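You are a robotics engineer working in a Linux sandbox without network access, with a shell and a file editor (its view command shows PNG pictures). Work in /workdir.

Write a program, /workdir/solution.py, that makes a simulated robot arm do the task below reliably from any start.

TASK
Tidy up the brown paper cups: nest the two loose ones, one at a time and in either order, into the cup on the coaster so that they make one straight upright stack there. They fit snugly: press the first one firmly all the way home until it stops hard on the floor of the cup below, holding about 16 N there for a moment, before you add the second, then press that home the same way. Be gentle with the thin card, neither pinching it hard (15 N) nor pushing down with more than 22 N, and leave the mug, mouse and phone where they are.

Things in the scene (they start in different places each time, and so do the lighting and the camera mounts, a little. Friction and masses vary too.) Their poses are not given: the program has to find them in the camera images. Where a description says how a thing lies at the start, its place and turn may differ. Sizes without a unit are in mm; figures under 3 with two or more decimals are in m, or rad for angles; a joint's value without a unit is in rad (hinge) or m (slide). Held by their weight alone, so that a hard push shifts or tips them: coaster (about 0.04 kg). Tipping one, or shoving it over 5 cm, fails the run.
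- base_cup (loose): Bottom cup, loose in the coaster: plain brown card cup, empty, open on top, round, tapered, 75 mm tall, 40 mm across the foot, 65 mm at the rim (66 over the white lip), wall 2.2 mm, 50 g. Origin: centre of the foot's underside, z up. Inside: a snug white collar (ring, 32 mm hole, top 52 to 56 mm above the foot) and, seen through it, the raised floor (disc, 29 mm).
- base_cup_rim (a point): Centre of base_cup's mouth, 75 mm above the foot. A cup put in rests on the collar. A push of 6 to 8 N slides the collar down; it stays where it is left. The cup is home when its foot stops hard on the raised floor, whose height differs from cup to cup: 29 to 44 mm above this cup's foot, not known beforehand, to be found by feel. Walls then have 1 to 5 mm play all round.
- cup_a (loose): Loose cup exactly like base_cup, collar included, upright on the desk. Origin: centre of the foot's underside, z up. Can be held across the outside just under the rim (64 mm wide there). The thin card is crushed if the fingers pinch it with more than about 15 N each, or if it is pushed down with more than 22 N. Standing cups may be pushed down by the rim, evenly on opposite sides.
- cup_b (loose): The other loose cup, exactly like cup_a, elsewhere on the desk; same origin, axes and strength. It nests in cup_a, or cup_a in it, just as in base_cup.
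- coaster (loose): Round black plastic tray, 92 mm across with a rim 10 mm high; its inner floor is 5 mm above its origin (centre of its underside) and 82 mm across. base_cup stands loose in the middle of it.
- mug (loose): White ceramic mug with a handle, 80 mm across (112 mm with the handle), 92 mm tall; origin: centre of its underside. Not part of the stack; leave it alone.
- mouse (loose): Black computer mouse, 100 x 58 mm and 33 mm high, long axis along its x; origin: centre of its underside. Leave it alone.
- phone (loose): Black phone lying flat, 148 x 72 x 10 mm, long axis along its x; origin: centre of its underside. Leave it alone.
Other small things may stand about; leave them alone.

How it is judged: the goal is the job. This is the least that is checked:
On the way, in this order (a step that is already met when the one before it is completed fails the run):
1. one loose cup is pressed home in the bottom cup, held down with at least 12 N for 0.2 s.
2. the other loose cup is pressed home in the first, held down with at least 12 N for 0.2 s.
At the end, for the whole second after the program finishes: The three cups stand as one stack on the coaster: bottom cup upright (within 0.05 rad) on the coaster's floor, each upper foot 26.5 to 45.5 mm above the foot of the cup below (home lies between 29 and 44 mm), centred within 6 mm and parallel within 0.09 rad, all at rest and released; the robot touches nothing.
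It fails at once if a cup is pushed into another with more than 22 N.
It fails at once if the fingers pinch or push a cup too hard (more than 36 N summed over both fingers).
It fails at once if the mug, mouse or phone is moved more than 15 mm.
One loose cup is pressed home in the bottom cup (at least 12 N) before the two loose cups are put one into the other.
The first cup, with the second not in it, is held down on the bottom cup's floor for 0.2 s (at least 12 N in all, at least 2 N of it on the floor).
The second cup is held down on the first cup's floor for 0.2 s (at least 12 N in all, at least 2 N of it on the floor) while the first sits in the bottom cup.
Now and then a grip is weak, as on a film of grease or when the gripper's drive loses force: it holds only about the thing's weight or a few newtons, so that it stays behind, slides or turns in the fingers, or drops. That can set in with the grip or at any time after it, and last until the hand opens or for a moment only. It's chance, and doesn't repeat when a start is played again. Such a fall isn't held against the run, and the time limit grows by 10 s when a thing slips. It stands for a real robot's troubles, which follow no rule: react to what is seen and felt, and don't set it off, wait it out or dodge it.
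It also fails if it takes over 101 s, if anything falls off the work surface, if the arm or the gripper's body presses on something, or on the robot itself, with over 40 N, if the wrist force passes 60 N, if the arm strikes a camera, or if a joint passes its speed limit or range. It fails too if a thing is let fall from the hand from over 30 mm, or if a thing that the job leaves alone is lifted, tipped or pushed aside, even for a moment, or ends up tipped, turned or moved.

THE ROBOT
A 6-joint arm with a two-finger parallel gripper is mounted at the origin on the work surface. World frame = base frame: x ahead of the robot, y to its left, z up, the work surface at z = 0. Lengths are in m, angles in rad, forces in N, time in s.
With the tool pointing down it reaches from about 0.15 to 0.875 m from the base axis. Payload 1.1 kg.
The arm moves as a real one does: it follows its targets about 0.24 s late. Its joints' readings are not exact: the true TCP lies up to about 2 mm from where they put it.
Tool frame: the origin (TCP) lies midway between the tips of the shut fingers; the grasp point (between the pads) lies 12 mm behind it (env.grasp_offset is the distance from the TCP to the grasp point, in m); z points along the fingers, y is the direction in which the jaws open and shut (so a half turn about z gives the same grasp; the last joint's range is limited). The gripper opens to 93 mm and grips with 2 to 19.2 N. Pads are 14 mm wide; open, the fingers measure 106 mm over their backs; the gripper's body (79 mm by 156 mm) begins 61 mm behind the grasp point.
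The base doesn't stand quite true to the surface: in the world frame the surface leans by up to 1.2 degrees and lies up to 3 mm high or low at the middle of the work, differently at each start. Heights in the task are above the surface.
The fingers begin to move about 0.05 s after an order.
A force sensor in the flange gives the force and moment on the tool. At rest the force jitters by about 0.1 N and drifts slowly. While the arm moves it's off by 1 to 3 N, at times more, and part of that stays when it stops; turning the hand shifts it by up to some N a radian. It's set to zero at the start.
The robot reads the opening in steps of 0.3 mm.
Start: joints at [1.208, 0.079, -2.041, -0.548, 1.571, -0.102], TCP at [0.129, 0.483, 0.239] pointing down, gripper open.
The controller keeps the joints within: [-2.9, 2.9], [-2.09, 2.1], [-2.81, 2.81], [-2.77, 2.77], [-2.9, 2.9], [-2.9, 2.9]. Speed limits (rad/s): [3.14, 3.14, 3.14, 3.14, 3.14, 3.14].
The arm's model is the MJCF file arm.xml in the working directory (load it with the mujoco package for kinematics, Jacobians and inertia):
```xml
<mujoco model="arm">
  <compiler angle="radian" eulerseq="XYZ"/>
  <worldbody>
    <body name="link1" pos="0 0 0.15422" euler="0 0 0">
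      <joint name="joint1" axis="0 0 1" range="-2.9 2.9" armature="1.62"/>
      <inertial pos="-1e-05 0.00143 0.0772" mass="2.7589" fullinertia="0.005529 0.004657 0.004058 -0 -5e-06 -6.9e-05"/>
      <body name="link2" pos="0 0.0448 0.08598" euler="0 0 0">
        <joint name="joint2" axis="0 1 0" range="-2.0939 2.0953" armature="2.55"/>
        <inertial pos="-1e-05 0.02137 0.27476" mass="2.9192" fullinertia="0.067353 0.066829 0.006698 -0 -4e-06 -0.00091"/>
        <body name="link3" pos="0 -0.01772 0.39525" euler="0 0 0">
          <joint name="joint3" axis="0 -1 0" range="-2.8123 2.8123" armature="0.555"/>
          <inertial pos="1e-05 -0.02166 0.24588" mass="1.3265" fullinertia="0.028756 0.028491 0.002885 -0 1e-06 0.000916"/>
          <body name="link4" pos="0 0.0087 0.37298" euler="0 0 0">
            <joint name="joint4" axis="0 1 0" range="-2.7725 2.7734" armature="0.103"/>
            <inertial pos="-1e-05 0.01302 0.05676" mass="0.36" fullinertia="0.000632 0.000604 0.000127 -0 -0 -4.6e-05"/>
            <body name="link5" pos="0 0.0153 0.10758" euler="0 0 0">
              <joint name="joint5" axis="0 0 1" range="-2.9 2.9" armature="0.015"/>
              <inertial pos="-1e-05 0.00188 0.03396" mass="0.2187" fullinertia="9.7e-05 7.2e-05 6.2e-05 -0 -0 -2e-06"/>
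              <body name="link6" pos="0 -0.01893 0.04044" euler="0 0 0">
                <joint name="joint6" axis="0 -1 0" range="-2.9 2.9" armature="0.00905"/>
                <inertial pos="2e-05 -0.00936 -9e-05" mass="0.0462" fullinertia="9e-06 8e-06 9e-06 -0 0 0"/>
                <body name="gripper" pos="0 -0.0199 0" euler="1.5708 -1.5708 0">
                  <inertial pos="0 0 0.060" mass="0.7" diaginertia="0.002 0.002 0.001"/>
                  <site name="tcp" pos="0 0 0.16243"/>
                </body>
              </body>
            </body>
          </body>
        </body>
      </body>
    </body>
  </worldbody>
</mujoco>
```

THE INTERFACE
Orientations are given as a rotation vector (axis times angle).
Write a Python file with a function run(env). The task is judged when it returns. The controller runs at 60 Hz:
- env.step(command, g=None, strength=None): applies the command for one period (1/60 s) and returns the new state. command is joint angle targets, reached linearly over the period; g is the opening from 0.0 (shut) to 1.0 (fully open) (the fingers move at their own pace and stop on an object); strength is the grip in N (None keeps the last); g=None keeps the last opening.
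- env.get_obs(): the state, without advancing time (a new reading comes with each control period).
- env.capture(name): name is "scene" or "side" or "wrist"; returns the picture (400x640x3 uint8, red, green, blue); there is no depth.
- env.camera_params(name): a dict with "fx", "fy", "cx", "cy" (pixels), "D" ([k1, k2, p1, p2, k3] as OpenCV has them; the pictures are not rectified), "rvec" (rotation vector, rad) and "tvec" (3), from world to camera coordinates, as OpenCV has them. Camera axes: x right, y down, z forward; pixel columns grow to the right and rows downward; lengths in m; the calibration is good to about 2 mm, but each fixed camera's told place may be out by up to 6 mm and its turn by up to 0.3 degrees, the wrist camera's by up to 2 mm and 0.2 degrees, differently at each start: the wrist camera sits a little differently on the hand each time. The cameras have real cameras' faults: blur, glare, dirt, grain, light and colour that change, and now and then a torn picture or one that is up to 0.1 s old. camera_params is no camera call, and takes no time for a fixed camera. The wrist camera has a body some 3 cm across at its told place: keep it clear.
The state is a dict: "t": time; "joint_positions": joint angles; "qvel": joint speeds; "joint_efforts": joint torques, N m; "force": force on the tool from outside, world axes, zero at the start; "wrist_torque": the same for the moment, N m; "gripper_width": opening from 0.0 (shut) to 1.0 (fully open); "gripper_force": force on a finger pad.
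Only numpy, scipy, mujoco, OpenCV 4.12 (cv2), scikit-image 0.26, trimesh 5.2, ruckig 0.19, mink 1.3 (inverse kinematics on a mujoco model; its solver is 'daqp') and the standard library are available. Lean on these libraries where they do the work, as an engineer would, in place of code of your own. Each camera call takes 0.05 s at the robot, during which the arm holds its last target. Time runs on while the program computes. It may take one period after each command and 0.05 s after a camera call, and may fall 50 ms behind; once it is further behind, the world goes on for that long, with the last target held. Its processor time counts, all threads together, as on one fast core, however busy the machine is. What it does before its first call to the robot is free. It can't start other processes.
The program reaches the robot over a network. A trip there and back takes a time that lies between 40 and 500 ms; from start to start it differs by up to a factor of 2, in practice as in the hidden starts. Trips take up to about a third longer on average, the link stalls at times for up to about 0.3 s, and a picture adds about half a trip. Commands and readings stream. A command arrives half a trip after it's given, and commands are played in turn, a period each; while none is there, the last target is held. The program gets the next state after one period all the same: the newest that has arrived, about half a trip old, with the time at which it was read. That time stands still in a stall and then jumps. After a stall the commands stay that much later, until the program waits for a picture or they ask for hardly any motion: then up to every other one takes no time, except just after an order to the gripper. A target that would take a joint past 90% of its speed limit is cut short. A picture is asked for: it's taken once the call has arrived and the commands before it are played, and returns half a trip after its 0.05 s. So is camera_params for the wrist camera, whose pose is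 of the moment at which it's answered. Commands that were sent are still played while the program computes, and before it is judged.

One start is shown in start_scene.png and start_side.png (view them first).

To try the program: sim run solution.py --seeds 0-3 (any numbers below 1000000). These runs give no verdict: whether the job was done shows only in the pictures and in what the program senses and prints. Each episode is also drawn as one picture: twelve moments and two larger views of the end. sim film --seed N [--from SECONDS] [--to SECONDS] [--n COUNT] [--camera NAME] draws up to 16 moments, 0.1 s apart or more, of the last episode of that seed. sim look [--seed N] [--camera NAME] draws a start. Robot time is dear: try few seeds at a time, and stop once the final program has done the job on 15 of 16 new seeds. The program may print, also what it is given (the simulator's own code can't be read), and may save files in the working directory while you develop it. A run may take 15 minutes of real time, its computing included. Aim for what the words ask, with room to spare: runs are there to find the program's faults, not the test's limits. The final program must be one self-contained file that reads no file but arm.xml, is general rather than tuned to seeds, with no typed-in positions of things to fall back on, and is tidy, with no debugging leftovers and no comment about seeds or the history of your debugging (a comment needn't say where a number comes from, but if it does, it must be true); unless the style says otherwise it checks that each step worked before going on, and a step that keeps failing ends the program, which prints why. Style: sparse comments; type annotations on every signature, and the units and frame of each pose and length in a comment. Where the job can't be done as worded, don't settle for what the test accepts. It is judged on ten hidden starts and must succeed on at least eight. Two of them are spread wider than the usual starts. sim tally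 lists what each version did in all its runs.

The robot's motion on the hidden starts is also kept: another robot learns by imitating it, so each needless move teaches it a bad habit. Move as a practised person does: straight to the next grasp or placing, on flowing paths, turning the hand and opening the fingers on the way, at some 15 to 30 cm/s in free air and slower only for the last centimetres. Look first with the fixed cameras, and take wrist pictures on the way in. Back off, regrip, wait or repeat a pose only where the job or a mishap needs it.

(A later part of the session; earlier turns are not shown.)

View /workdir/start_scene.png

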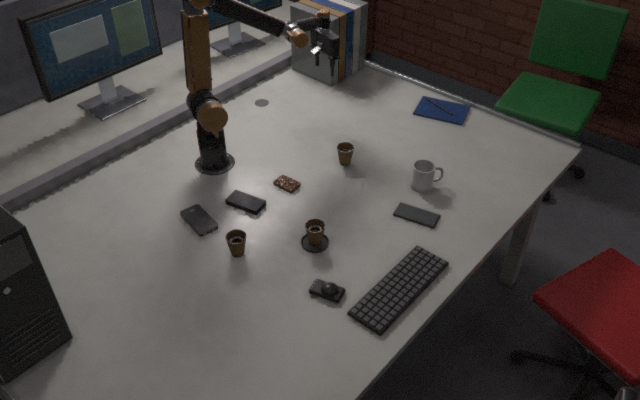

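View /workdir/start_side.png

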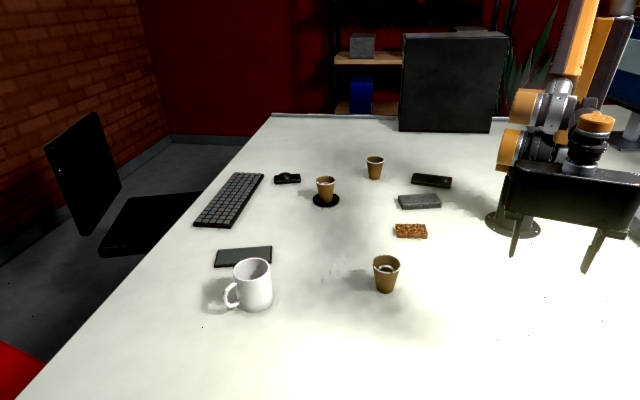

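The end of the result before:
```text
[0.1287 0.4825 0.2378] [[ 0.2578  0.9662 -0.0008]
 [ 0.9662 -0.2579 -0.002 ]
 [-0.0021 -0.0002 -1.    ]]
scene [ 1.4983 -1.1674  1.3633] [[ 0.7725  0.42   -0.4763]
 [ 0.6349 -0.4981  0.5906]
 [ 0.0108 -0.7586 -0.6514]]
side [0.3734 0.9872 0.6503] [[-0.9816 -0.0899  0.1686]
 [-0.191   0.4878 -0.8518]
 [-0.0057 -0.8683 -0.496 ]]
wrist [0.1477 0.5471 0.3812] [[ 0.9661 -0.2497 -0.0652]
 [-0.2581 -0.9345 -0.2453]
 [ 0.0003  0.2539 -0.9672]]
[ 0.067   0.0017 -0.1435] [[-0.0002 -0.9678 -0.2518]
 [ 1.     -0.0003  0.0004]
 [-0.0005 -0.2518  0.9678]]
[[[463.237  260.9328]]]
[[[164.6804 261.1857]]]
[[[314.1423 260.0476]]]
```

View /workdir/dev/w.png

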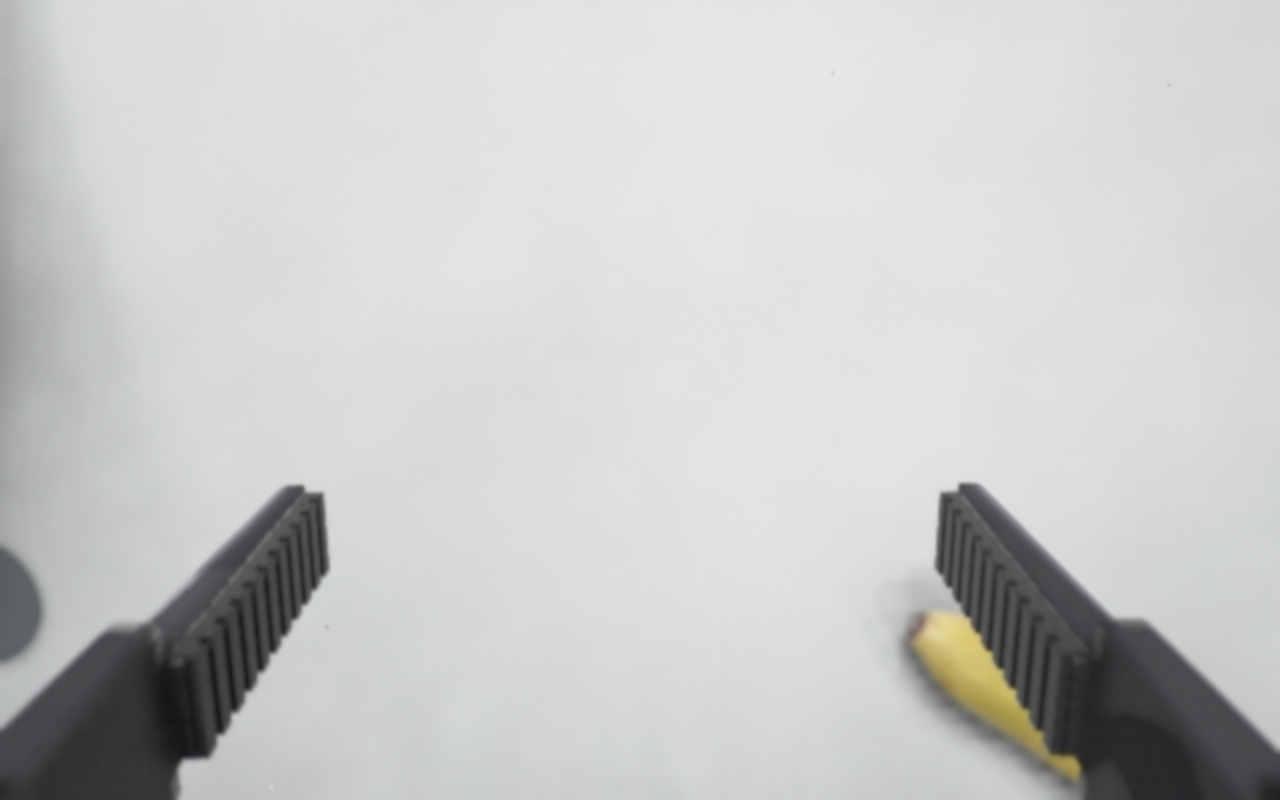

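```bash
cd /workdir; cat > dev/det.py <<'E'
import numpy as np, cv2, pickle, glob, time
from dataclasses import dataclass
Array=np.ndarray
CUP_H=.075; FOOT_R=.02; RIM_R=.0325
@dataclass
class View:
    image: Array
    K: Array
    R: Array
    eye: Array
    def project(self, p):
        h=(p-self.eye)@(self.K@self.R.T).T
        return h[...,:2]/h[...,2:]
    def sample(self, layer, p):
        uv=self.project(p).astype(np.float32)
        flat=uv.reshape(-1,uv.shape[-2],2)
        out=cv2.remap(layer,flat,None,cv2.INTER_LINEAR,borderMode=cv2.BORDER_REPLICATE)
        return out.reshape(uv.shape[:-1])
def make_view(img,c):
    K=np.array([[c['fx'],0,c['cx']],[0,c['fy'],c['cy']],[0,0,1]])
    R=cv2.Rodrigues(np.asarray(c['rvec'],float))[0].T
    return View(cv2.undistort(img,K,np.asarray(c['D'])),K,R,-R@c['tvec'])
def warmth(img):
    f=np.log(cv2.GaussianBlur(img.astype(np.float32),(0,0),.7)+10)
    w=f[...,0]-f[...,2]
    small=np.clip(cv2.resize(w,None,fx=.25,fy=.25,interpolation=cv2.INTER_AREA)*60+100,0,255).astype(np.uint8)
    bg=cv2.resize((cv2.medianBlur(small,25).astype(np.float32)-100)/60,w.shape[::-1])
    return np.sqrt(np.clip(w-bg,0,.8)+.02)
def pattern():
    ins=[];out=[]
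    for h in np.linspace(.006,.066,6):
        r=FOOT_R+(RIM_R-FOOT_R)*h/CUP_H
        for a in(-.9,-.3,.3,.9): ins.append((r*np.sin(a),-r*np.cos(a),h))
        for s in(-1,1): out+= [(s*(r+.007),0,h),(s*(r+.014),0,h)]
    for a in(-.9,-.3,.3,.9):
        ins.append((.03*np.sin(a),.03*np.cos(a),.069))
        for m in(.007,.014):
            out.append(((RIM_R+m)*np.sin(a),(RIM_R+m)*np.cos(a),CUP_H+m/2))
            out.append(((FOOT_R+m)*np.sin(a),-(FOOT_R+m)*np.cos(a),-m/2))
    return np.array(ins+out),np.r_[np.ones(len(ins)),np.zeros(len(out))]
PAT,LAB=pattern()
def facing(view,feet,pat):
    away=(feet-view.eye)*[1,1,0]; away/=np.linalg.norm(away,axis=-1,keepdims=True)
    right=np.cross(away,[0,0,1])
    return feet[:,None]+pat[:,:1]*right[:,None]+pat[:,1:2]*away[:,None]+pat[:,2:]*[0,0,1]
def match(view,layer,feet):
    v=view.sample(layer,facing(view,feet,PAT))
    return (v-v.mean(1,keepdims=True))@(LAB-LAB.mean())/len(LAB)/LAB.std()/np.hypot(v.std(1),.06)
def grid(*ax): return np.stack(np.meshgrid(*ax,indexing='ij'),-1).reshape(-1,len(ax))
def find(views):
    L=[warmth(v.image) for v in views]
    feet=grid(np.arange(0.05,.85,.008),np.arange(-.7,.7,.008),[0.])
    r=np.hypot(feet[:,0],feet[:,1]); feet=feet[(r>.17)&(r<.85)]
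    for v,l in zip(views,L):
        feet=feet[v.sample(l,feet[:,None]+[0,0,.03])[:,0]>.25]
    sc=np.mean([match(v,l,feet) for v,l in zip(views,L)],0)
    res=[]
    fine=grid(*[np.arange(-.009,.01,.003)]*2,np.arange(-.012,.013,.004))
    while len(res)<6 and len(feet):
        p=feet[sc.argmax()]
        c=p+fine; ss=np.array([match(v,l,c) for v,l in zip(views,L)]); s=ss.mean(0)
        w=np.exp((s-s.max())/.01); q=w@c/w.sum()
        res.append((s.max(),q,ss[:,s.argmax()]))
        k=np.linalg.norm(feet-p,axis=1)>.06; feet=feet[k]; sc=sc[k]
    return sorted(res,key=lambda r:-r[0])
def coaster(views,p):
    a=np.linspace(-1.7,1.7,12); ring=np.c_[np.sin(a),-np.cos(a),0*a]
    t=0
    for v in views:
        g=np.log(v.image.astype(np.float32).mean(2)+10)
        i,o=(np.median(v.sample(g,facing(v,p[None],ring*r))) for r in(.037,.062))
        t+=o-i
    return t
if __name__=='__main__':
  np.set_printoptions(precision=3,suppress=True)
  for f in sorted(glob.glob('dev/data/s*.pkl')):
    d=pickle.load(open(f,'rb')); t=time.process_time()
    V=[make_view(*d[n]) for n in('scene','side')]
    r=find(V); print(f,round(time.process_time()-t,3))
    for s,p,ss in r[:5]: print('   %.2f'%s,p,ss,'%.2f'%coaster(V,p))
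E
OMP_NUM_THREADS=1 python dev/det.py
```

```text
dev/data/s000.pkl 0.084
   0.92 [0.409 0.388 0.011] [0.879 0.955] 0.10
   0.89 [ 0.534 -0.393 -0.003] [0.856 0.93 ] 0.15
   0.78 [ 0.48  -0.055  0.001] [0.862 0.7  ] 2.89
   0.53 [ 0.247  0.257 -0.006] [0.743 0.325] 0.08
   0.43 [ 0.275  0.087 -0.008] [0.506 0.363] 0.38
dev/data/s001.pkl 0.087
   0.93 [ 0.596  0.069 -0.001] [0.945 0.915] 2.98
   0.92 [ 0.509 -0.341 -0.002] [0.908 0.925] 0.12
   0.92 [ 0.563  0.258 -0.002] [0.888 0.943] 0.04
   0.60 [0.28  0.221 0.012] [0.745 0.461] 0.24
   0.44 [ 0.315  0.077 -0.008] [0.484 0.395] 0.07
dev/data/s002.pkl 0.088
   0.86 [0.485 0.281 0.006] [0.794 0.925] 0.13
   0.74 [ 0.418 -0.122 -0.004] [0.679 0.799] 2.38
   0.73 [ 0.49  -0.191 -0.002] [0.597 0.868] 0.12
   0.52 [ 0.255  0.246 -0.002] [0.732 0.3  ] 0.39
   0.49 [0.289 0.196 0.011] [0.493 0.485] 0.15
dev/data/s003.pkl 0.082
   0.94 [ 0.499 -0.245 -0.005] [0.916 0.965] 0.16
   0.91 [ 0.408  0.324 -0.008] [0.873 0.954] 0.13
   0.84 [ 0.452  0.009 -0.007] [0.726 0.963] 3.20
   0.42 [ 0.715 -0.266 -0.005] [0.522 0.325] 2.28
   0.39 [0.649 0.359 0.001] [0.395 0.388] 0.24
dev/data/s004.pkl 0.068
   0.87 [0.562 0.37  0.002] [0.884 0.865] 0.10
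   0.86 [ 0.429 -0.199  0.004] [0.784 0.944] 0.16
   0.80 [ 0.54  -0.028  0.004] [0.763 0.843] 3.06
   0.52 [ 0.244  0.25  -0.008] [0.753 0.295] 0.22
   0.49 [0.287 0.195 0.012] [0.43  0.546] 0.09
dev/data/s005.pkl 0.083
   0.89 [ 0.448 -0.167 -0.005] [0.9   0.886] 0.02
   0.86 [0.361 0.426 0.003] [0.884 0.845] 0.04
   0.82 [ 0.541 -0.019 -0.002] [0.877 0.769] 2.27
   0.60 [ 0.248  0.245 -0.01 ] [0.718 0.474] 0.18
   0.52 [0.278 0.204 0.012] [0.635 0.398] 0.15
dev/data/s006.pkl 0.068
   0.91 [ 0.491 -0.34   0.003] [0.898 0.928] 0.26
   0.85 [0.431 0.312 0.005] [0.806 0.888] 0.04
   0.73 [0.593 0.072 0.004] [0.863 0.604] 3.07
   0.49 [ 0.218  0.281 -0.007] [0.569 0.407] 0.02
   0.48 [0.259 0.236 0.002] [0.613 0.35 ] 0.24
dev/data/s007.pkl 0.074
   0.91 [0.455 0.386 0.011] [0.875 0.94 ] 0.09
   0.87 [ 0.52  -0.267 -0.001] [0.858 0.888] 0.12
   0.79 [0.427 0.074 0.005] [0.896 0.684] 2.00
   0.58 [0.278 0.231 0.011] [0.661 0.492] 0.15
   0.49 [ 0.233  0.276 -0.01 ] [0.637 0.337] 0.03
dev/data/s008.pkl 0.049
   0.80 [ 0.48  -0.219  0.001] [0.684 0.914] 0.15
   0.79 [ 0.449  0.059 -0.001] [0.811 0.773] 1.20
   0.77 [ 0.387  0.289 -0.002] [0.761 0.781] 0.10
   0.48 [ 0.311  0.066 -0.011] [0.502 0.463] 0.31
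   0.34 [ 0.467 -0.173  0.012] [0.113 0.571] 0.33
dev/data/s009.pkl 0.05
   0.87 [ 0.424  0.321 -0.004] [0.874 0.869] 0.03
   0.83 [ 0.468 -0.346 -0.002] [0.75  0.905] 0.15
   0.81 [ 0.601 -0.057 -0.007] [0.911 0.711] 2.20
   0.54 [ 0.256  0.248 -0.005] [0.722 0.361] 0.37
   0.44 [ 0.277  0.091 -0.012] [0.517 0.357] 0.71
dev/data/s010.pkl 0.055
   0.94 [ 0.474 -0.269  0.   ] [0.914 0.97 ] 0.17
   0.94 [0.526 0.003 0.005] [0.908 0.974] 3.55
   0.91 [0.529 0.326 0.007] [0.901 0.928] 0.16
   0.54 [ 0.258  0.254 -0.001] [0.758 0.32 ] 0.05
   0.44 [ 0.317  0.085 -0.005] [0.475 0.407] 0.08
dev/data/s011.pkl 0.056
   0.81 [ 0.459 -0.45   0.   ] [0.75  0.864] 0.05
   0.69 [ 0.465  0.088 -0.004] [0.898 0.491] 1.13
   0.67 [ 0.418  0.234 -0.01 ] [0.694 0.642] 0.05
   0.45 [ 0.285  0.072 -0.012] [0.463 0.432] 0.51
   0.33 [0.489 0.037 0.005] [0.214 0.437] 0.08
dev/data/s012.pkl 0.046
   0.92 [ 0.472 -0.322  0.001] [0.917 0.93 ] 0.16
   0.90 [ 0.487  0.259 -0.006] [0.887 0.918] 0.05
   0.90 [ 0.587  0.119 -0.   ] [0.852 0.948] 2.65
   0.61 [0.285 0.214 0.007] [0.727 0.494] 0.23
   0.48 [ 0.248  0.269 -0.008] [0.534 0.428] 0.10
dev/data/s013.pkl 0.051
   0.94 [ 0.47  -0.246 -0.002] [0.931 0.947] 0.20
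   0.93 [ 0.565  0.345 -0.001] [0.904 0.952] 0.21
   0.89 [ 0.547 -0.04   0.   ] [0.827 0.95 ] 3.41
   0.62 [0.278 0.22  0.011] [0.744 0.491] 0.34
   0.46 [ 0.312  0.076 -0.01 ] [0.475 0.435] 0.11
dev/data/s014.pkl 0.054
   0.88 [0.392 0.235 0.003] [0.895 0.874] 0.06
   0.88 [ 0.569 -0.219  0.005] [0.837 0.926] 0.08
   0.82 [0.58  0.032 0.002] [0.772 0.858] 1.95
   0.48 [ 0.283  0.085 -0.009] [0.49  0.461] 0.37
   0.43 [ 0.593 -0.011  0.005] [0.354 0.513] 0.61
dev/data/s015.pkl 0.055
   0.91 [0.455 0.343 0.004] [0.897 0.929] 0.08
   0.91 [ 0.429  0.085 -0.   ] [0.931 0.882] 2.30
   0.88 [ 0.591 -0.167 -0.005] [0.889 0.867] 0.17
   0.60 [0.279 0.229 0.011] [0.714 0.49 ] 0.34
   0.46 [ 0.24   0.277 -0.004] [0.553 0.375] 0.24
```

```bash
cd /workdir; mkdir -p dev/log; sed '/^if __name__/,$d' dev/det.py > dev/probe1.py; cat >> dev/probe1.py <<'E'
import mujoco, mink, os
from scipy.spatial.transform import Rotation
M=mujoco.MjModel.from_xml_path('arm.xml'); DD=mujoco.MjData(M)
def fk(q):
    DD.qpos[:]=q; mujoco.mj_kinematics(M,DD); return DD.site_xpos[0].copy(),DD.site_xmat[0].reshape(3,3).copy()
def down(y): c,s=np.cos(y),np.sin(y); return np.array([[c,s,0],[s,-c,0],[0,0,-1.]])
def run(env):
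    cfg=mink.Configuration(M); task=mink.FrameTask('tcp','site',1.,.3)
    log=[];pics=[]
    o=env.get_obs(); cfg.update(o['joint_positions']); p,R=fk(o['joint_positions'])
    S=dict(x=np.r_[p,np.arctan2(R[1,0],R[0,0])])
    def step(x,g=None,st=None):
        task.set_target(mink.SE3.from_rotation_and_translation(mink.SO3.from_matrix(down(x[3])),x[:3]))
        for _ in range(2): cfg.integrate_inplace(mink.solve_ik(cfg,[task],1.,'daqp',1e-8,limits=[]),1.)
        o=env.step(cfg.q.copy(),g,st); S['x']=np.array(x); log.append((np.array(x),cfg.q.copy(),o)); return o
    def move(x,T,g=None):
        a=S['x']; n=int(T*60)
        for i in range(1,n+1):
            s=i/n; step(a+(np.array(x)-a)*s**3*(10-15*s+6*s*s),g)
    def wait(T,g=None,st=None):
        for i in range(int(T*60)): step(S['x'],g,st)
    def pic(tag):
        o0=env.get_obs(); im=env.capture('wrist'); o1=env.get_obs(); c=env.camera_params('wrist'); pics.append((tag,im,c,o0,o1,env.get_obs()))
    V=[make_view(env.capture(n),env.camera_params(n)) for n in('scene','side')]
    pic('start')
    r=[p for s,p,_ in find(V)[:3]]; r.sort(key=lambda p:-coaster(V,p)); b=r[0]; a=max(r[1:],key=lambda p:p[1]); print(r)
    ya=np.arctan2(a[1],a[0]); yb=np.arctan2(b[1],b[0])
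    move([a[0],a[1],.13,ya],2); wait(.3); pic('hover'); 
    move([a[0],a[1],a[2]+.053,ya],.8); wait(.4); pic('down')
    wait(1.,.5,12.); pic('grip')
    move([a[0],a[1],.165,ya],1)
    move([b[0],b[1],.165,yb],1.6); wait(.3); pic('over')
    move([b[0]-.035*np.cos(yb),b[1]-.035*np.sin(yb),.165,yb],.6); wait(.3); pic('back')
    k=len(os.listdir('dev/log')); pickle.dump(dict(log=log,pics=pics,cups=r),open(f'dev/log/p{k:03d}.pkl','wb'))
E
sim run dev/probe1.py --seeds 0-2
cat > dev/show.py <<'E'
import pickle,sys,cv2,numpy as np
rows=[]
for f in sys.argv[1:]:
    d=pickle.load(open(f,'rb')); rows.append(np.vstack([p[1][...,::-1] for p in d['pics'][1:] if p[0]!='down']))
cv2.imwrite('dev/w.png',np.hstack(rows))
E
python dev/show.py dev/log/p00*.pkl
```

View /workdir/dev/w.png

```text
seed 0: ran (12.52 s, 0.05 s of it while the program computed)
  peaks (forces smoothed over 0.04 s; joint_speed as a share of its limit): {'wrist_N': 1.04, 'joint_speed': 0.33}
  printed:
    [array([ 0.47955857, -0.05493407,  0.00078474]), array([ 0.53412789, -0.39342652, -0.00307613]), array([0.40929121, 0.38848892, 0.01109822])]
seed 1: ran (12.24 s, 0.06 s of it while the program computed)
  peaks (forces smoothed over 0.04 s; joint_speed as a share of its limit): {'wrist_N': 1.66, 'joint_speed': 0.26}
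  printed:
    [array([ 0.59618197,  0.06897567, -0.00081525]), array([ 0.50861856, -0.34072458, -0.00159481]), array([ 0.56267268,  0.25754467, -0.00169562])]
seed 2: ran (11.91 s, 0.06 s of it while the program computed)
  peaks (forces smoothed over 0.04 s; joint_speed as a share of its limit): {'wrist_N': 1.01, 'joint_speed': 0.31}
  printed:
    [array([ 0.41805467, -0.12157562, -0.00414552]), array([0.48450522, 0.28094628, 0.00554104]), array([ 0.49022854, -0.19107665, -0.00209985])]
seed 0 drawn, picture: /workdir/pics/film_19_0.png
seed 1 drawn, picture: /workdir/pics/film_19_1.png
seed 2 drawn, picture: /workdir/pics/film_19_2.png
3 run
```

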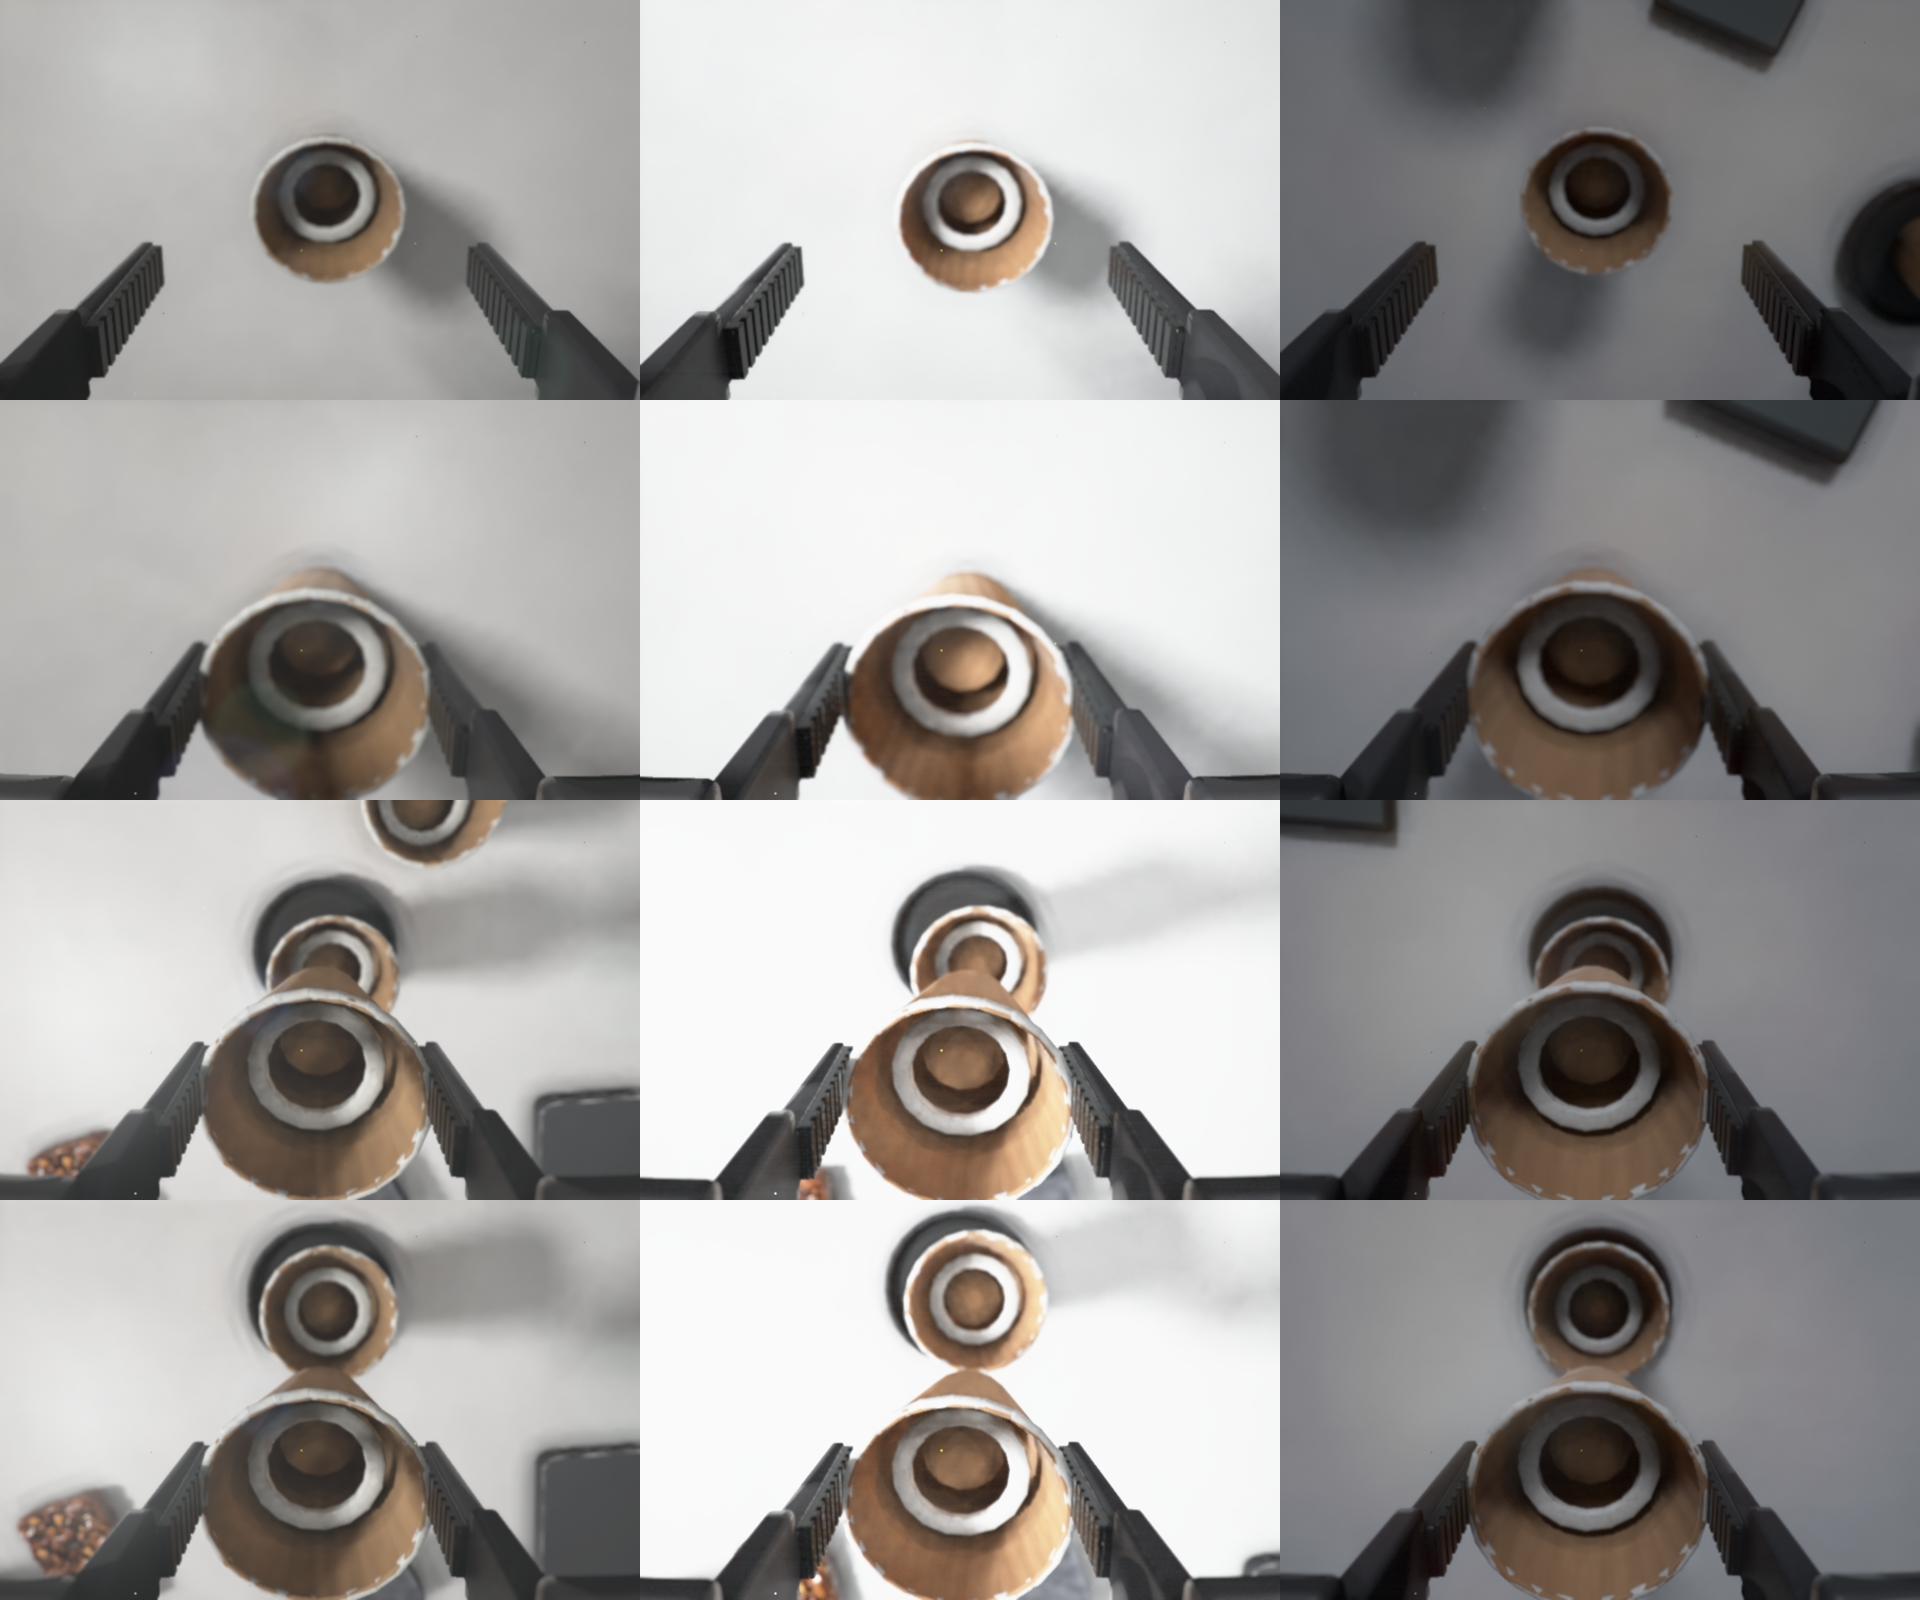

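```bash
cd /workdir; cat > dev/an1.py <<'E'
import pickle,sys,cv2,numpy as np
sys.path.insert(0,'dev')
from probe1 import *
np.set_printoptions(precision=2,suppress=True,linewidth=160)
for f in sorted(glob.glob('dev/log/p*.pkl')):
    d=pickle.load(open(f,'rb')); print(f,d['cups'][0])
    for tag,im,c,o0,o1,o2 in d['pics']:
        p,R=fk(o2['joint_positions']); v=make_view(im,c)
        print(tag,'%.2f %.2f %.2f'%(o0['t'],o1['t'],o2['t']),R.T@(v.eye-p)*1e3,Rotation.from_matrix(R.T@v.R).as_euler('xyz',degrees=True),(fk(o0['joint_positions'])[0]-p)*1e3,(fk(o1['joint_positions'])[0]-p)*1e3,o2['force'],'%.1f'%(o2['gripper_width']*93),o2['gripper_force'])
for x,q,o in d['log'][100:480:5]:
    p,R=fk(o['joint_positions']); print('%.2f'%o['t'],x[:3]*1e3,(p-x[:3])*1e3,o['force'],(o['joint_positions']-q)*1e3,'%.1f %.1f'%(o['gripper_width']*93,o['gripper_force']))
E
python dev/an1.py; python -c "import matplotlib"
```

```text
dev/log/p000.pkl [ 0.42 -0.12 -0.  ]
start 0.41 0.59 0.68 [  67.01    1.67 -143.42] [-14.6    0.03  90.01] [ 0. -0. -0.] [0. 0. 0.] [-0.03  0.08 -0.09] 93.1 0.0
hover 3.04 3.23 3.31 [  67.01    1.67 -143.42] [-14.6    0.03  90.01] [-1.74  0.9   0.52] [-0.25  0.16  0.1 ] [-0.68 -0.96  0.22] 93.1 0.0
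down 4.51 4.70 4.94 [  67.01    1.66 -143.42] [-14.6    0.03  90.01] [0.13 0.06 1.4 ] [0.11 0.05 0.45] [-0.28 -0.66  0.63] 93.1 0.0
grip 5.93 6.14 6.23 [  67.01    1.67 -143.42] [-14.6    0.03  90.01] [ 0. -0.  0.] [ 0. -0.  0.] [-0.52 -0.65  0.53] 62.2 11.980971696066263
over 9.12 9.29 9.39 [  67.      1.62 -143.43] [-14.59   0.03  90.01] [0.16 3.21 0.28] [-0.02  0.59  0.08] [-1.41 -0.4  -0.41] 62.2 11.98161409110071
back 10.29 10.47 10.57 [  67.01    1.66 -143.42] [-14.6    0.03  90.01] [ 4.01 -1.18  0.38] [ 0.58 -0.18  0.13] [-1.29 -0.85 -0.72] 62.2 11.981768543328144
dev/log/p001.pkl [ 0.48 -0.05  0.  ]
start 0.42 0.69 0.84 [  67.01    1.66 -143.42] [-14.6    0.03  90.01] [-0. -0. -0.] [ 0. -0. -0.] [ 0.09 -0.09 -0.18] 93.1 0.0
hover 3.21 3.44 3.58 [  67.01    1.66 -143.42] [-14.6    0.03  90.01] [-2.19  0.66  0.7 ] [-0.29  0.13  0.13] [ 1.62 -0.92 -0.03] 93.1 0.0
down 4.78 5.03 5.17 [  67.01    1.66 -143.42] [-14.6    0.03  90.01] [0.03 0.02 1.57] [0.06 0.04 0.28] [ 2.02 -1.3   0.15] 93.1 0.0
grip 6.16 6.40 6.57 [  67.01    1.66 -143.42] [-14.6    0.03  90.01] [-0.  0. -0.] [-0.  0. -0.] [ 2.19 -1.37 -0.18] 62.5 11.903953806177014
over 9.45 9.73 9.88 [  67.      1.64 -143.42] [-14.6    0.03  90.01] [-1.21  6.14  0.58] [-0.12  0.58  0.07] [ 3.8  -4.69 -0.51] 62.5 11.90422222527559
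back 10.78 11.00 11.14 [  67.01    1.66 -143.42] [-14.6    0.03  90.01] [ 2.97 -0.37  0.37] [ 0.38 -0.05  0.05] [ 3.96 -5.07 -0.64] 62.5 11.9039857340249
dev/log/p002.pkl [ 0.6   0.07 -0.  ]
start 0.39 0.62 0.74 [  67.01    1.66 -143.42] [-14.6    0.03  90.01] [-0.  0. -0.] [-0.  0.  0.] [ 0.01 -0.15  0.17] 93.1 0.0
hover 3.09 3.32 3.43 [  67.01    1.67 -143.42] [-14.6    0.03  90.01] [-3.11  1.41  0.86] [-0.39  0.24  0.17] [-3.15 -0.17  0.22] 93.1 0.0
down 4.62 4.86 4.98 [  67.01    1.67 -143.42] [-14.6    0.03  90.01] [-0.03 -0.01  1.82] [0.07 0.02 0.33] [-2.87 -0.8   0.64] 93.1 0.0
grip 5.97 6.21 6.33 [  67.01    1.67 -143.42] [-14.6    0.03  90.01] [ 0.  0. -0.] [ 0.  0. -0.] [-2.97 -0.27  1.41] 63.1 11.595532929140973
over 9.23 9.47 9.60 [  67.01    1.67 -143.42] [-14.6    0.03  90.01] [-0.9   2.21 -0.13] [-0.08  0.33  0.35] [-3.58  0.5  -0.4 ] 63.1 11.678910038190224
back 10.51 10.76 10.88 [  67.03    1.67 -143.42] [-14.6    0.03  90.01] [2.84 0.31 0.4 ] [0.27 0.03 0.02] [-2.8  -0.11 -0.47] 63.1 11.67881840325208
2.48 [549.28 264.49 133.32] [-89.48  48.53  23.82] [-1.85 -0.54 -0.42] [ 140.89 -148.66 -148.6    -0.17   -0.02  -40.86] 93.1 0.0
2.56 [556.93 260.52 131.43] [-71.99  38.81  19.27] [-2.01  0.45 -1.01] [ 108.9  -122.57 -128.03   -5.4    -0.02  -36.97] 93.1 0.0
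2.64 [561.04 258.39 130.4 ] [-54.48  29.03  14.66] [-1.58 -0.29  0.52] [  79.48  -94.63 -102.16   -7.28   -0.03  -30.5 ] 93.1 0.0
2.73 [562.52 257.62 130.04] [-38.04  19.99  10.48] [-2.15 -1.57  0.35] [ 53.83 -67.57 -74.75  -7.79  -0.03 -22.83] 93.1 0.0
2.81 [562.67 257.54 130.  ] [-24.4  12.4   6.9] [-2.54 -0.73  0.79] [ 33.32 -44.37 -49.89  -6.28  -0.03 -15.39] 93.1 0.0
2.89 [562.67 257.54 130.  ] [-14.5    7.15   4.2 ] [-2.91 -0.2   0.22] [ 19.23 -26.87 -30.47  -4.12  -0.02  -9.47] 93.1 0.0
2.98 [562.67 257.54 130.  ] [-8.1   3.94  2.39] [-3.28 -0.4  -0.13] [ 10.57 -15.18 -17.3   -2.5   -0.02  -5.43] 93.1 0.0
3.04 [562.67 257.54 130.  ] [-4.99  2.45  1.51] [-2.71 -0.56 -0.14] [  6.53  -9.41 -10.71  -1.62  -0.01  -3.37] 93.1 0.0
3.48 [562.67 257.54 129.83] [-0.27  0.29  0.37] [-2.93 -0.05  0.19] [ 0.58 -0.92 -0.36  0.32  0.01 -0.12] 93.1 0.0
3.56 [562.67 257.54 127.21] [-0.17  0.19  2.92] [-2.9  -0.19  0.04] [ 0.39 -5.34  1.46  6.62  0.01 -0.07] 93.1 0.0
3.66 [562.67 257.54 120.03] [-0.09  0.11 10.04] [-2.97 -0.17 -0.12] [  0.21 -18.02   5.83  23.75   0.01  -0.03] 93.1 0.0
3.74 [562.67 257.54 108.34] [-0.1   0.05 21.47] [-2.75  0.05  0.18] [  0.13 -39.04  12.    51.35   0.01  -0.02] 93.1 0.0
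3.79 [562.67 257.54  93.72] [ 0.03  0.08 35.57] [-2.82  0.14  0.01] [  0.1  -65.63  18.35  84.16   0.01  -0.01] 93.1 0.0
3.89 [562.67 257.54  78.58] [ 1.1   0.45 47.86] [-2.9  -0.44  0.93] [  0.07 -88.47  22.82 108.14   0.01  -0.01] 93.1 0.0
3.98 [562.67 257.54  65.47] [ 1.11  0.43 54.05] [-3.38 -0.22 -0.11] [   0.05 -102.46   21.87  121.23    0.01   -0.  ] 93.1 0.0
4.08 [562.67 257.54  56.38] [ 0.62  0.24 51.08] [-2.76  0.07  0.27] [  0.02 -99.77  16.77 115.49   0.01  -0.  ] 93.1 0.0
4.15 [562.67 257.54  52.06] [ 0.56  0.21 44.97] [-2.42 -0.63  0.88] [  0.01 -89.14  12.76 101.33   0.01  -0.  ] 93.1 0.0
4.23 [562.67 257.54  51.3 ] [ 0.44  0.16 33.12] [-2.3  -0.84 -0.04] [ -0.01 -66.46   8.48  75.27   0.01  -0.  ] 93.1 0.0
4.32 [562.67 257.54  51.3 ] [ 0.15  0.04 21.13] [-2.14 -0.67 -0.06] [ -0.03 -43.08   5.04  49.73   0.01  -0.  ] 93.1 0.0
4.40 [562.67 257.54  51.3 ] [-0.14 -0.08 11.74] [-2.78 -0.33  0.65] [ -0.05 -24.51   2.66  29.63   0.01  -0.  ] 93.1 0.0
4.48 [562.67 257.54  51.3 ] [-0.21 -0.1   5.97] [-2.67 -0.44  0.22] [ -0.05 -12.77   1.39  16.37   0.01  -0.  ] 93.1 0.0
4.56 [562.67 257.54  51.3 ] [-0.06 -0.05  3.36] [-2.47 -0.29  0.29] [-0.05 -7.11  0.9   9.19  0.01 -0.  ] 93.1 0.0
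5.01 [562.67 257.54  51.3 ] [0.12 0.02 0.34] [-2.81 -0.35  0.5 ] [-0.04 -0.53  0.11  0.19  0.01 -0.  ] 93.1 0.0
5.08 [562.67 257.54  51.3 ] [0.09 0.01 0.23] [-2.76 -0.23  0.6 ] [-0.04 -0.35  0.07  0.09  0.01 -0.  ] 93.1 0.0
5.14 [562.67 257.54  51.3 ] [ 0.07 -0.    0.16] [-2.56 -0.55  0.71] [-0.04 -0.24  0.05  0.05  0.01 -0.  ] 93.1 0.0
5.25 [562.67 257.54  51.3 ] [ 0.05 -0.01  0.09] [-2.79 -0.4   0.51] [-0.04 -0.13  0.03  0.01  0.01 -0.01] 81.1 0.0
5.34 [562.67 257.54  51.3 ] [ 0.07 -0.01  0.1 ] [-2.68 -0.48  1.07] [-0.04 -0.1   0.05 -0.1  -0.05 -0.01] 63.1 11.7
5.42 [562.67 257.54  51.3 ] [ 0.09 -0.01  0.11] [-2.69 -0.48  1.34] [-0.05 -0.11  0.05 -0.18 -0.05 -0.01] 63.1 11.6
5.49 [562.67 257.54  51.3 ] [ 0.09 -0.01  0.11] [-2.64 -0.53  1.25] [-0.05 -0.1   0.04 -0.18 -0.04 -0.01] 63.1 11.6
5.58 [562.67 257.54  51.3 ] [ 0.09 -0.01  0.11] [-2.91 -0.62  1.41] [-0.05 -0.11  0.05 -0.18 -0.05 -0.01] 63.1 11.6
5.65 [562.67 257.54  51.3 ] [ 0.09 -0.01  0.11] [-2.93 -0.5   1.3 ] [-0.05 -0.1   0.05 -0.18 -0.05 -0.01] 63.1 11.6
5.73 [562.67 257.54  51.3 ] [ 0.09 -0.01  0.11] [-2.78 -0.53  1.46] [-0.05 -0.11  0.05 -0.18 -0.04 -0.01] 63.1 11.6
5.83 [562.67 257.54  51.3 ] [ 0.09 -0.01  0.11] [-2.85 -0.58  1.47] [-0.05 -0.1   0.05 -0.19 -0.05 -0.01] 63.1 11.6
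5.91 [562.67 257.54  51.3 ] [ 0.09 -0.01  0.11] [-2.83 -0.49  1.33] [-0.05 -0.11  0.04 -0.18 -0.05 -0.01] 63.1 11.6
6.36 [562.67 257.54  51.31] [ 0.09 -0.01  0.1 ] [-2.73 -0.45  1.38] [-0.05 -0.09  0.04 -0.19 -0.04 -0.01] 63.1 11.6
6.43 [562.67 257.54  52.28] [ 0.09 -0.01 -0.86] [-2.67 -0.26  1.56] [-0.05  1.93 -0.04 -2.31 -0.05 -0.01] 63.1 11.6
6.52 [562.67 257.54  56.52] [ 0.09 -0.01 -5.11] [-3.   -0.59  1.45] [ -0.05  10.77  -0.5  -11.6   -0.05  -0.01] 63.1 11.6
6.61 [562.67 257.54  65.16] [  0.09  -0.01 -13.75] [-2.83 -0.47  1.42] [ -0.05  28.54  -1.83 -30.71  -0.04  -0.01] 63.1 11.6
6.67 [562.67 257.54  78.04] [  0.04  -0.04 -26.65] [-2.75 -0.8   2.47] [ -0.05  54.49  -4.72 -59.17  -0.08  -0.01] 63.1 11.5
6.74 [562.67 257.54  94.11] [ -0.56  -0.23 -42.59] [-2.68 -0.61 -0.18] [ -0.04  84.74 -10.18 -92.09  -0.01  -0.  ] 63.1 11.7
6.83 [562.67 257.54 111.7 ] [ -1.29  -0.51 -57.23] [-2.69 -0.14 -1.46] [  -0.05  110.59  -18.27 -122.98   -0.05   -0.  ] 63.1 11.7
6.93 [562.67 257.54 128.91] [ -1.74  -0.67 -64.12] [-3.51 -0.26 -1.44] [  -0.05  119.7   -27.56 -140.69   -0.04   -0.  ] 63.1 11.7
7.03 [562.67 257.54 143.87] [ -1.08  -0.43 -65.02] [-2.86 -0.5  -0.98] [  -0.05  118.35  -33.49 -147.29   -0.04   -0.  ] 63.1 11.7
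7.11 [562.67 257.54 155.14] [ -0.66  -0.28 -61.34] [-3.06  0.73 -0.64] [  -0.05  108.58  -36.41 -141.54   -0.04   -0.  ] 63.1 11.7
7.17 [562.67 257.54 161.97] [ -0.41  -0.18 -55.45] [-3.31  0.03 -1.22] [  -0.04   95.91  -36.24 -129.42   -0.04   -0.  ] 63.1 11.7
7.27 [562.67 257.54 164.7 ] [ -0.11  -0.08 -40.85] [-2.61 -1.26 -0.91] [ -0.04  69.   -29.2  -96.67  -0.04  -0.  ] 63.1 11.7
7.33 [562.67 257.54 165.  ] [  0.01  -0.03 -29.76] [-3.01 -0.64 -0.31] [ -0.04  49.55 -22.48 -71.37  -0.04  -0.  ] 63.1 11.7
7.43 [562.75 257.13 165.  ] [ -0.03   0.4  -16.19] [-2.61 -0.3  -0.34] [  0.64  26.57 -13.03 -39.92  -0.04  -0.02] 63.1 11.7
7.51 [563.09 255.17 165.  ] [-0.37  2.35 -9.39] [-2.85 -0.88 -0.07] [  3.81  16.31  -6.3  -23.23  -0.04  -0.1 ] 63.1 11.7
7.60 [563.86 250.85 165.  ] [-1.25  6.63 -4.8 ] [-2.56 -0.31 -0.81] [ 10.84  10.91   0.99 -10.01  -0.04  -0.26] 63.1 11.7
7.68 [565.13 243.72 165.  ] [-2.69 13.71 -2.87] [-2.42 -0.89 -0.63] [22.5  11.07  8.18 -2.17 -0.04 -0.49] 63.1 11.7
7.77 [566.92 233.65 165.  ] [-4.48 23.2  -1.88] [-2.54 -0.41 -0.44] [38.16 13.69 15.92  3.37 -0.02 -0.72] 63.1 11.7
7.86 [569.2  220.83 165.  ] [-5.86 33.95 -0.73] [-2.94 -0.03 -1.02] [55.7  16.99 24.45  7.51 -0.01 -0.7 ] 63.1 11.7
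7.94 [571.89 205.65 165.  ] [-7.4  45.11  0.12] [-2.33 -0.08  0.16] [74.2  19.99 31.56 10.75 -0.01 -0.57] 63.1 11.7
8.02 [574.91 188.68 165.  ] [-9.66 56.15  0.01] [-3.06  0.76  0.01] [93.14 22.35 35.36 13.29 -0.01 -0.24] 63.1 11.7
8.10 [578.12 170.62 165.  ] [-11.34  65.23  -0.04] [-3.4   0.37 -0.16] [108.89  22.85  35.93  13.41  -0.01   0.31] 63.1 11.7
8.19 [581.39 152.24 165.  ] [-12.27  70.8   -0.  ] [-3.05  1.17 -1.16] [118.84  21.04  33.07  12.27  -0.01   0.94] 63.1 11.7
8.27 [584.57 134.34 165.  ] [-13.13  76.18   0.04] [-3.51  0.19 -0.66] [128.39  18.71  29.44  10.88  -0.02   1.52] 63.1 11.7
8.34 [587.53 117.67 165.  ] [-13.5   78.84   0.07] [-3.17 -0.46 -0.84] [133.24  15.3   24.14   8.95  -0.03   2.07] 63.1 11.7
8.44 [590.15 102.92 165.  ] [-12.41  73.38   0.11] [-3.41  0.26 -0.87] [124.23  10.    15.98   6.05  -0.04   2.53] 63.1 11.7
8.52 [592.33  90.62 165.  ] [-11.75  69.94   0.14] [-3.89  0.35 -0.52] [118.46   6.22  10.16   3.97  -0.04   2.87] 63.1 11.7
8.61 [594.02  81.14 165.  ] [-10.04  60.36   0.16] [-3.4   0.99 -1.24] [102.18   2.49   4.41   1.92  -0.05   2.68] 63.1 11.7
8.68 [595.18  74.59 165.  ] [-8.61 52.07  0.17] [-3.19  0.17 -1.23] [88.06  0.25  0.95  0.68 -0.06  2.38] 63.1 11.7
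8.74 [595.86  70.79 165.  ] [-7.44 45.14  0.16] [-3.24 -0.46 -1.05] [76.25 -0.92 -0.88  0.02 -0.07  2.12] 63.1 11.7
8.86 [596.14  69.22 165.  ] [-4.61 28.36  0.13] [-3.59 -0.71 -0.15] [47.82 -1.49 -1.88 -0.46 -0.08  1.28] 63.1 11.7
8.93 [596.18  68.98 165.  ] [-3.21 19.43  0.14] [-4.09  0.12 -1.43] [32.75 -1.52 -1.93 -0.48 -0.08  0.88] 63.1 11.7
9.01 [596.18  68.98 165.  ] [-2.2  12.41  0.14] [-3.72 -0.13 -1.18] [20.92 -1.53 -1.92 -0.48 -0.08  0.6 ] 63.1 11.7
9.11 [596.18  68.98 165.  ] [-1.39  6.24  0.14] [-3.74 -0.42 -0.5 ] [10.53 -1.52 -1.93 -0.47 -0.07  0.35] 63.1 11.7
9.19 [596.18  68.98 165.  ] [-1.04  3.4   0.14] [-3.43  0.14 -0.13] [ 5.76 -1.52 -1.92 -0.48 -0.06  0.22] 63.1 11.7
9.63 [596.13  68.97 165.  ] [0.04 0.28 0.22] [-3.54  0.51 -0.6 ] [ 0.47 -0.32 -0.08 -0.41 -0.04  0.03] 63.1 11.7
9.72 [594.31  68.76 165.  ] [1.87 0.38 0.13] [-3.53  0.38 -0.34] [ 0.56  3.6   5.81  1.77 -0.04  0.29] 63.1 11.7
9.80 [588.88  68.13 165.  ] [7.29 0.94 0.06] [-3.88  0.35 -0.2 ] [ 1.24 14.87 23.09  8.   -0.04  1.07] 63.1 11.7
9.88 [580.61  67.17 165.  ] [15.57  1.85  0.05] [-3.78  0.53 -0.22] [ 2.39 31.9  49.15 17.03 -0.04  2.28] 63.1 11.7
9.97 [571.79  66.15 165.  ] [23.93  2.74 -0.28] [-3.52  0.24 -0.82] [ 3.55 49.78 75.37 26.14 -0.04  3.47] 63.1 11.7
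10.05 [565.01  65.37 165.  ] [27.71  3.17 -1.09] [-2.49  0.37  0.01] [ 4.17 59.15 87.04 29.82 -0.04  4.13] 63.1 11.7
10.14 [561.81  65.   165.  ] [25.24  2.89 -1.02] [-2.48 -0.44 -0.1 ] [ 3.86 53.97 78.82 26.68 -0.04  3.83] 63.1 11.7
Traceback (most recent call last):
  File "<string>", line 1, in <module>
    import matplotlib
ModuleNotFoundError: No module named 'matplotlib'
```

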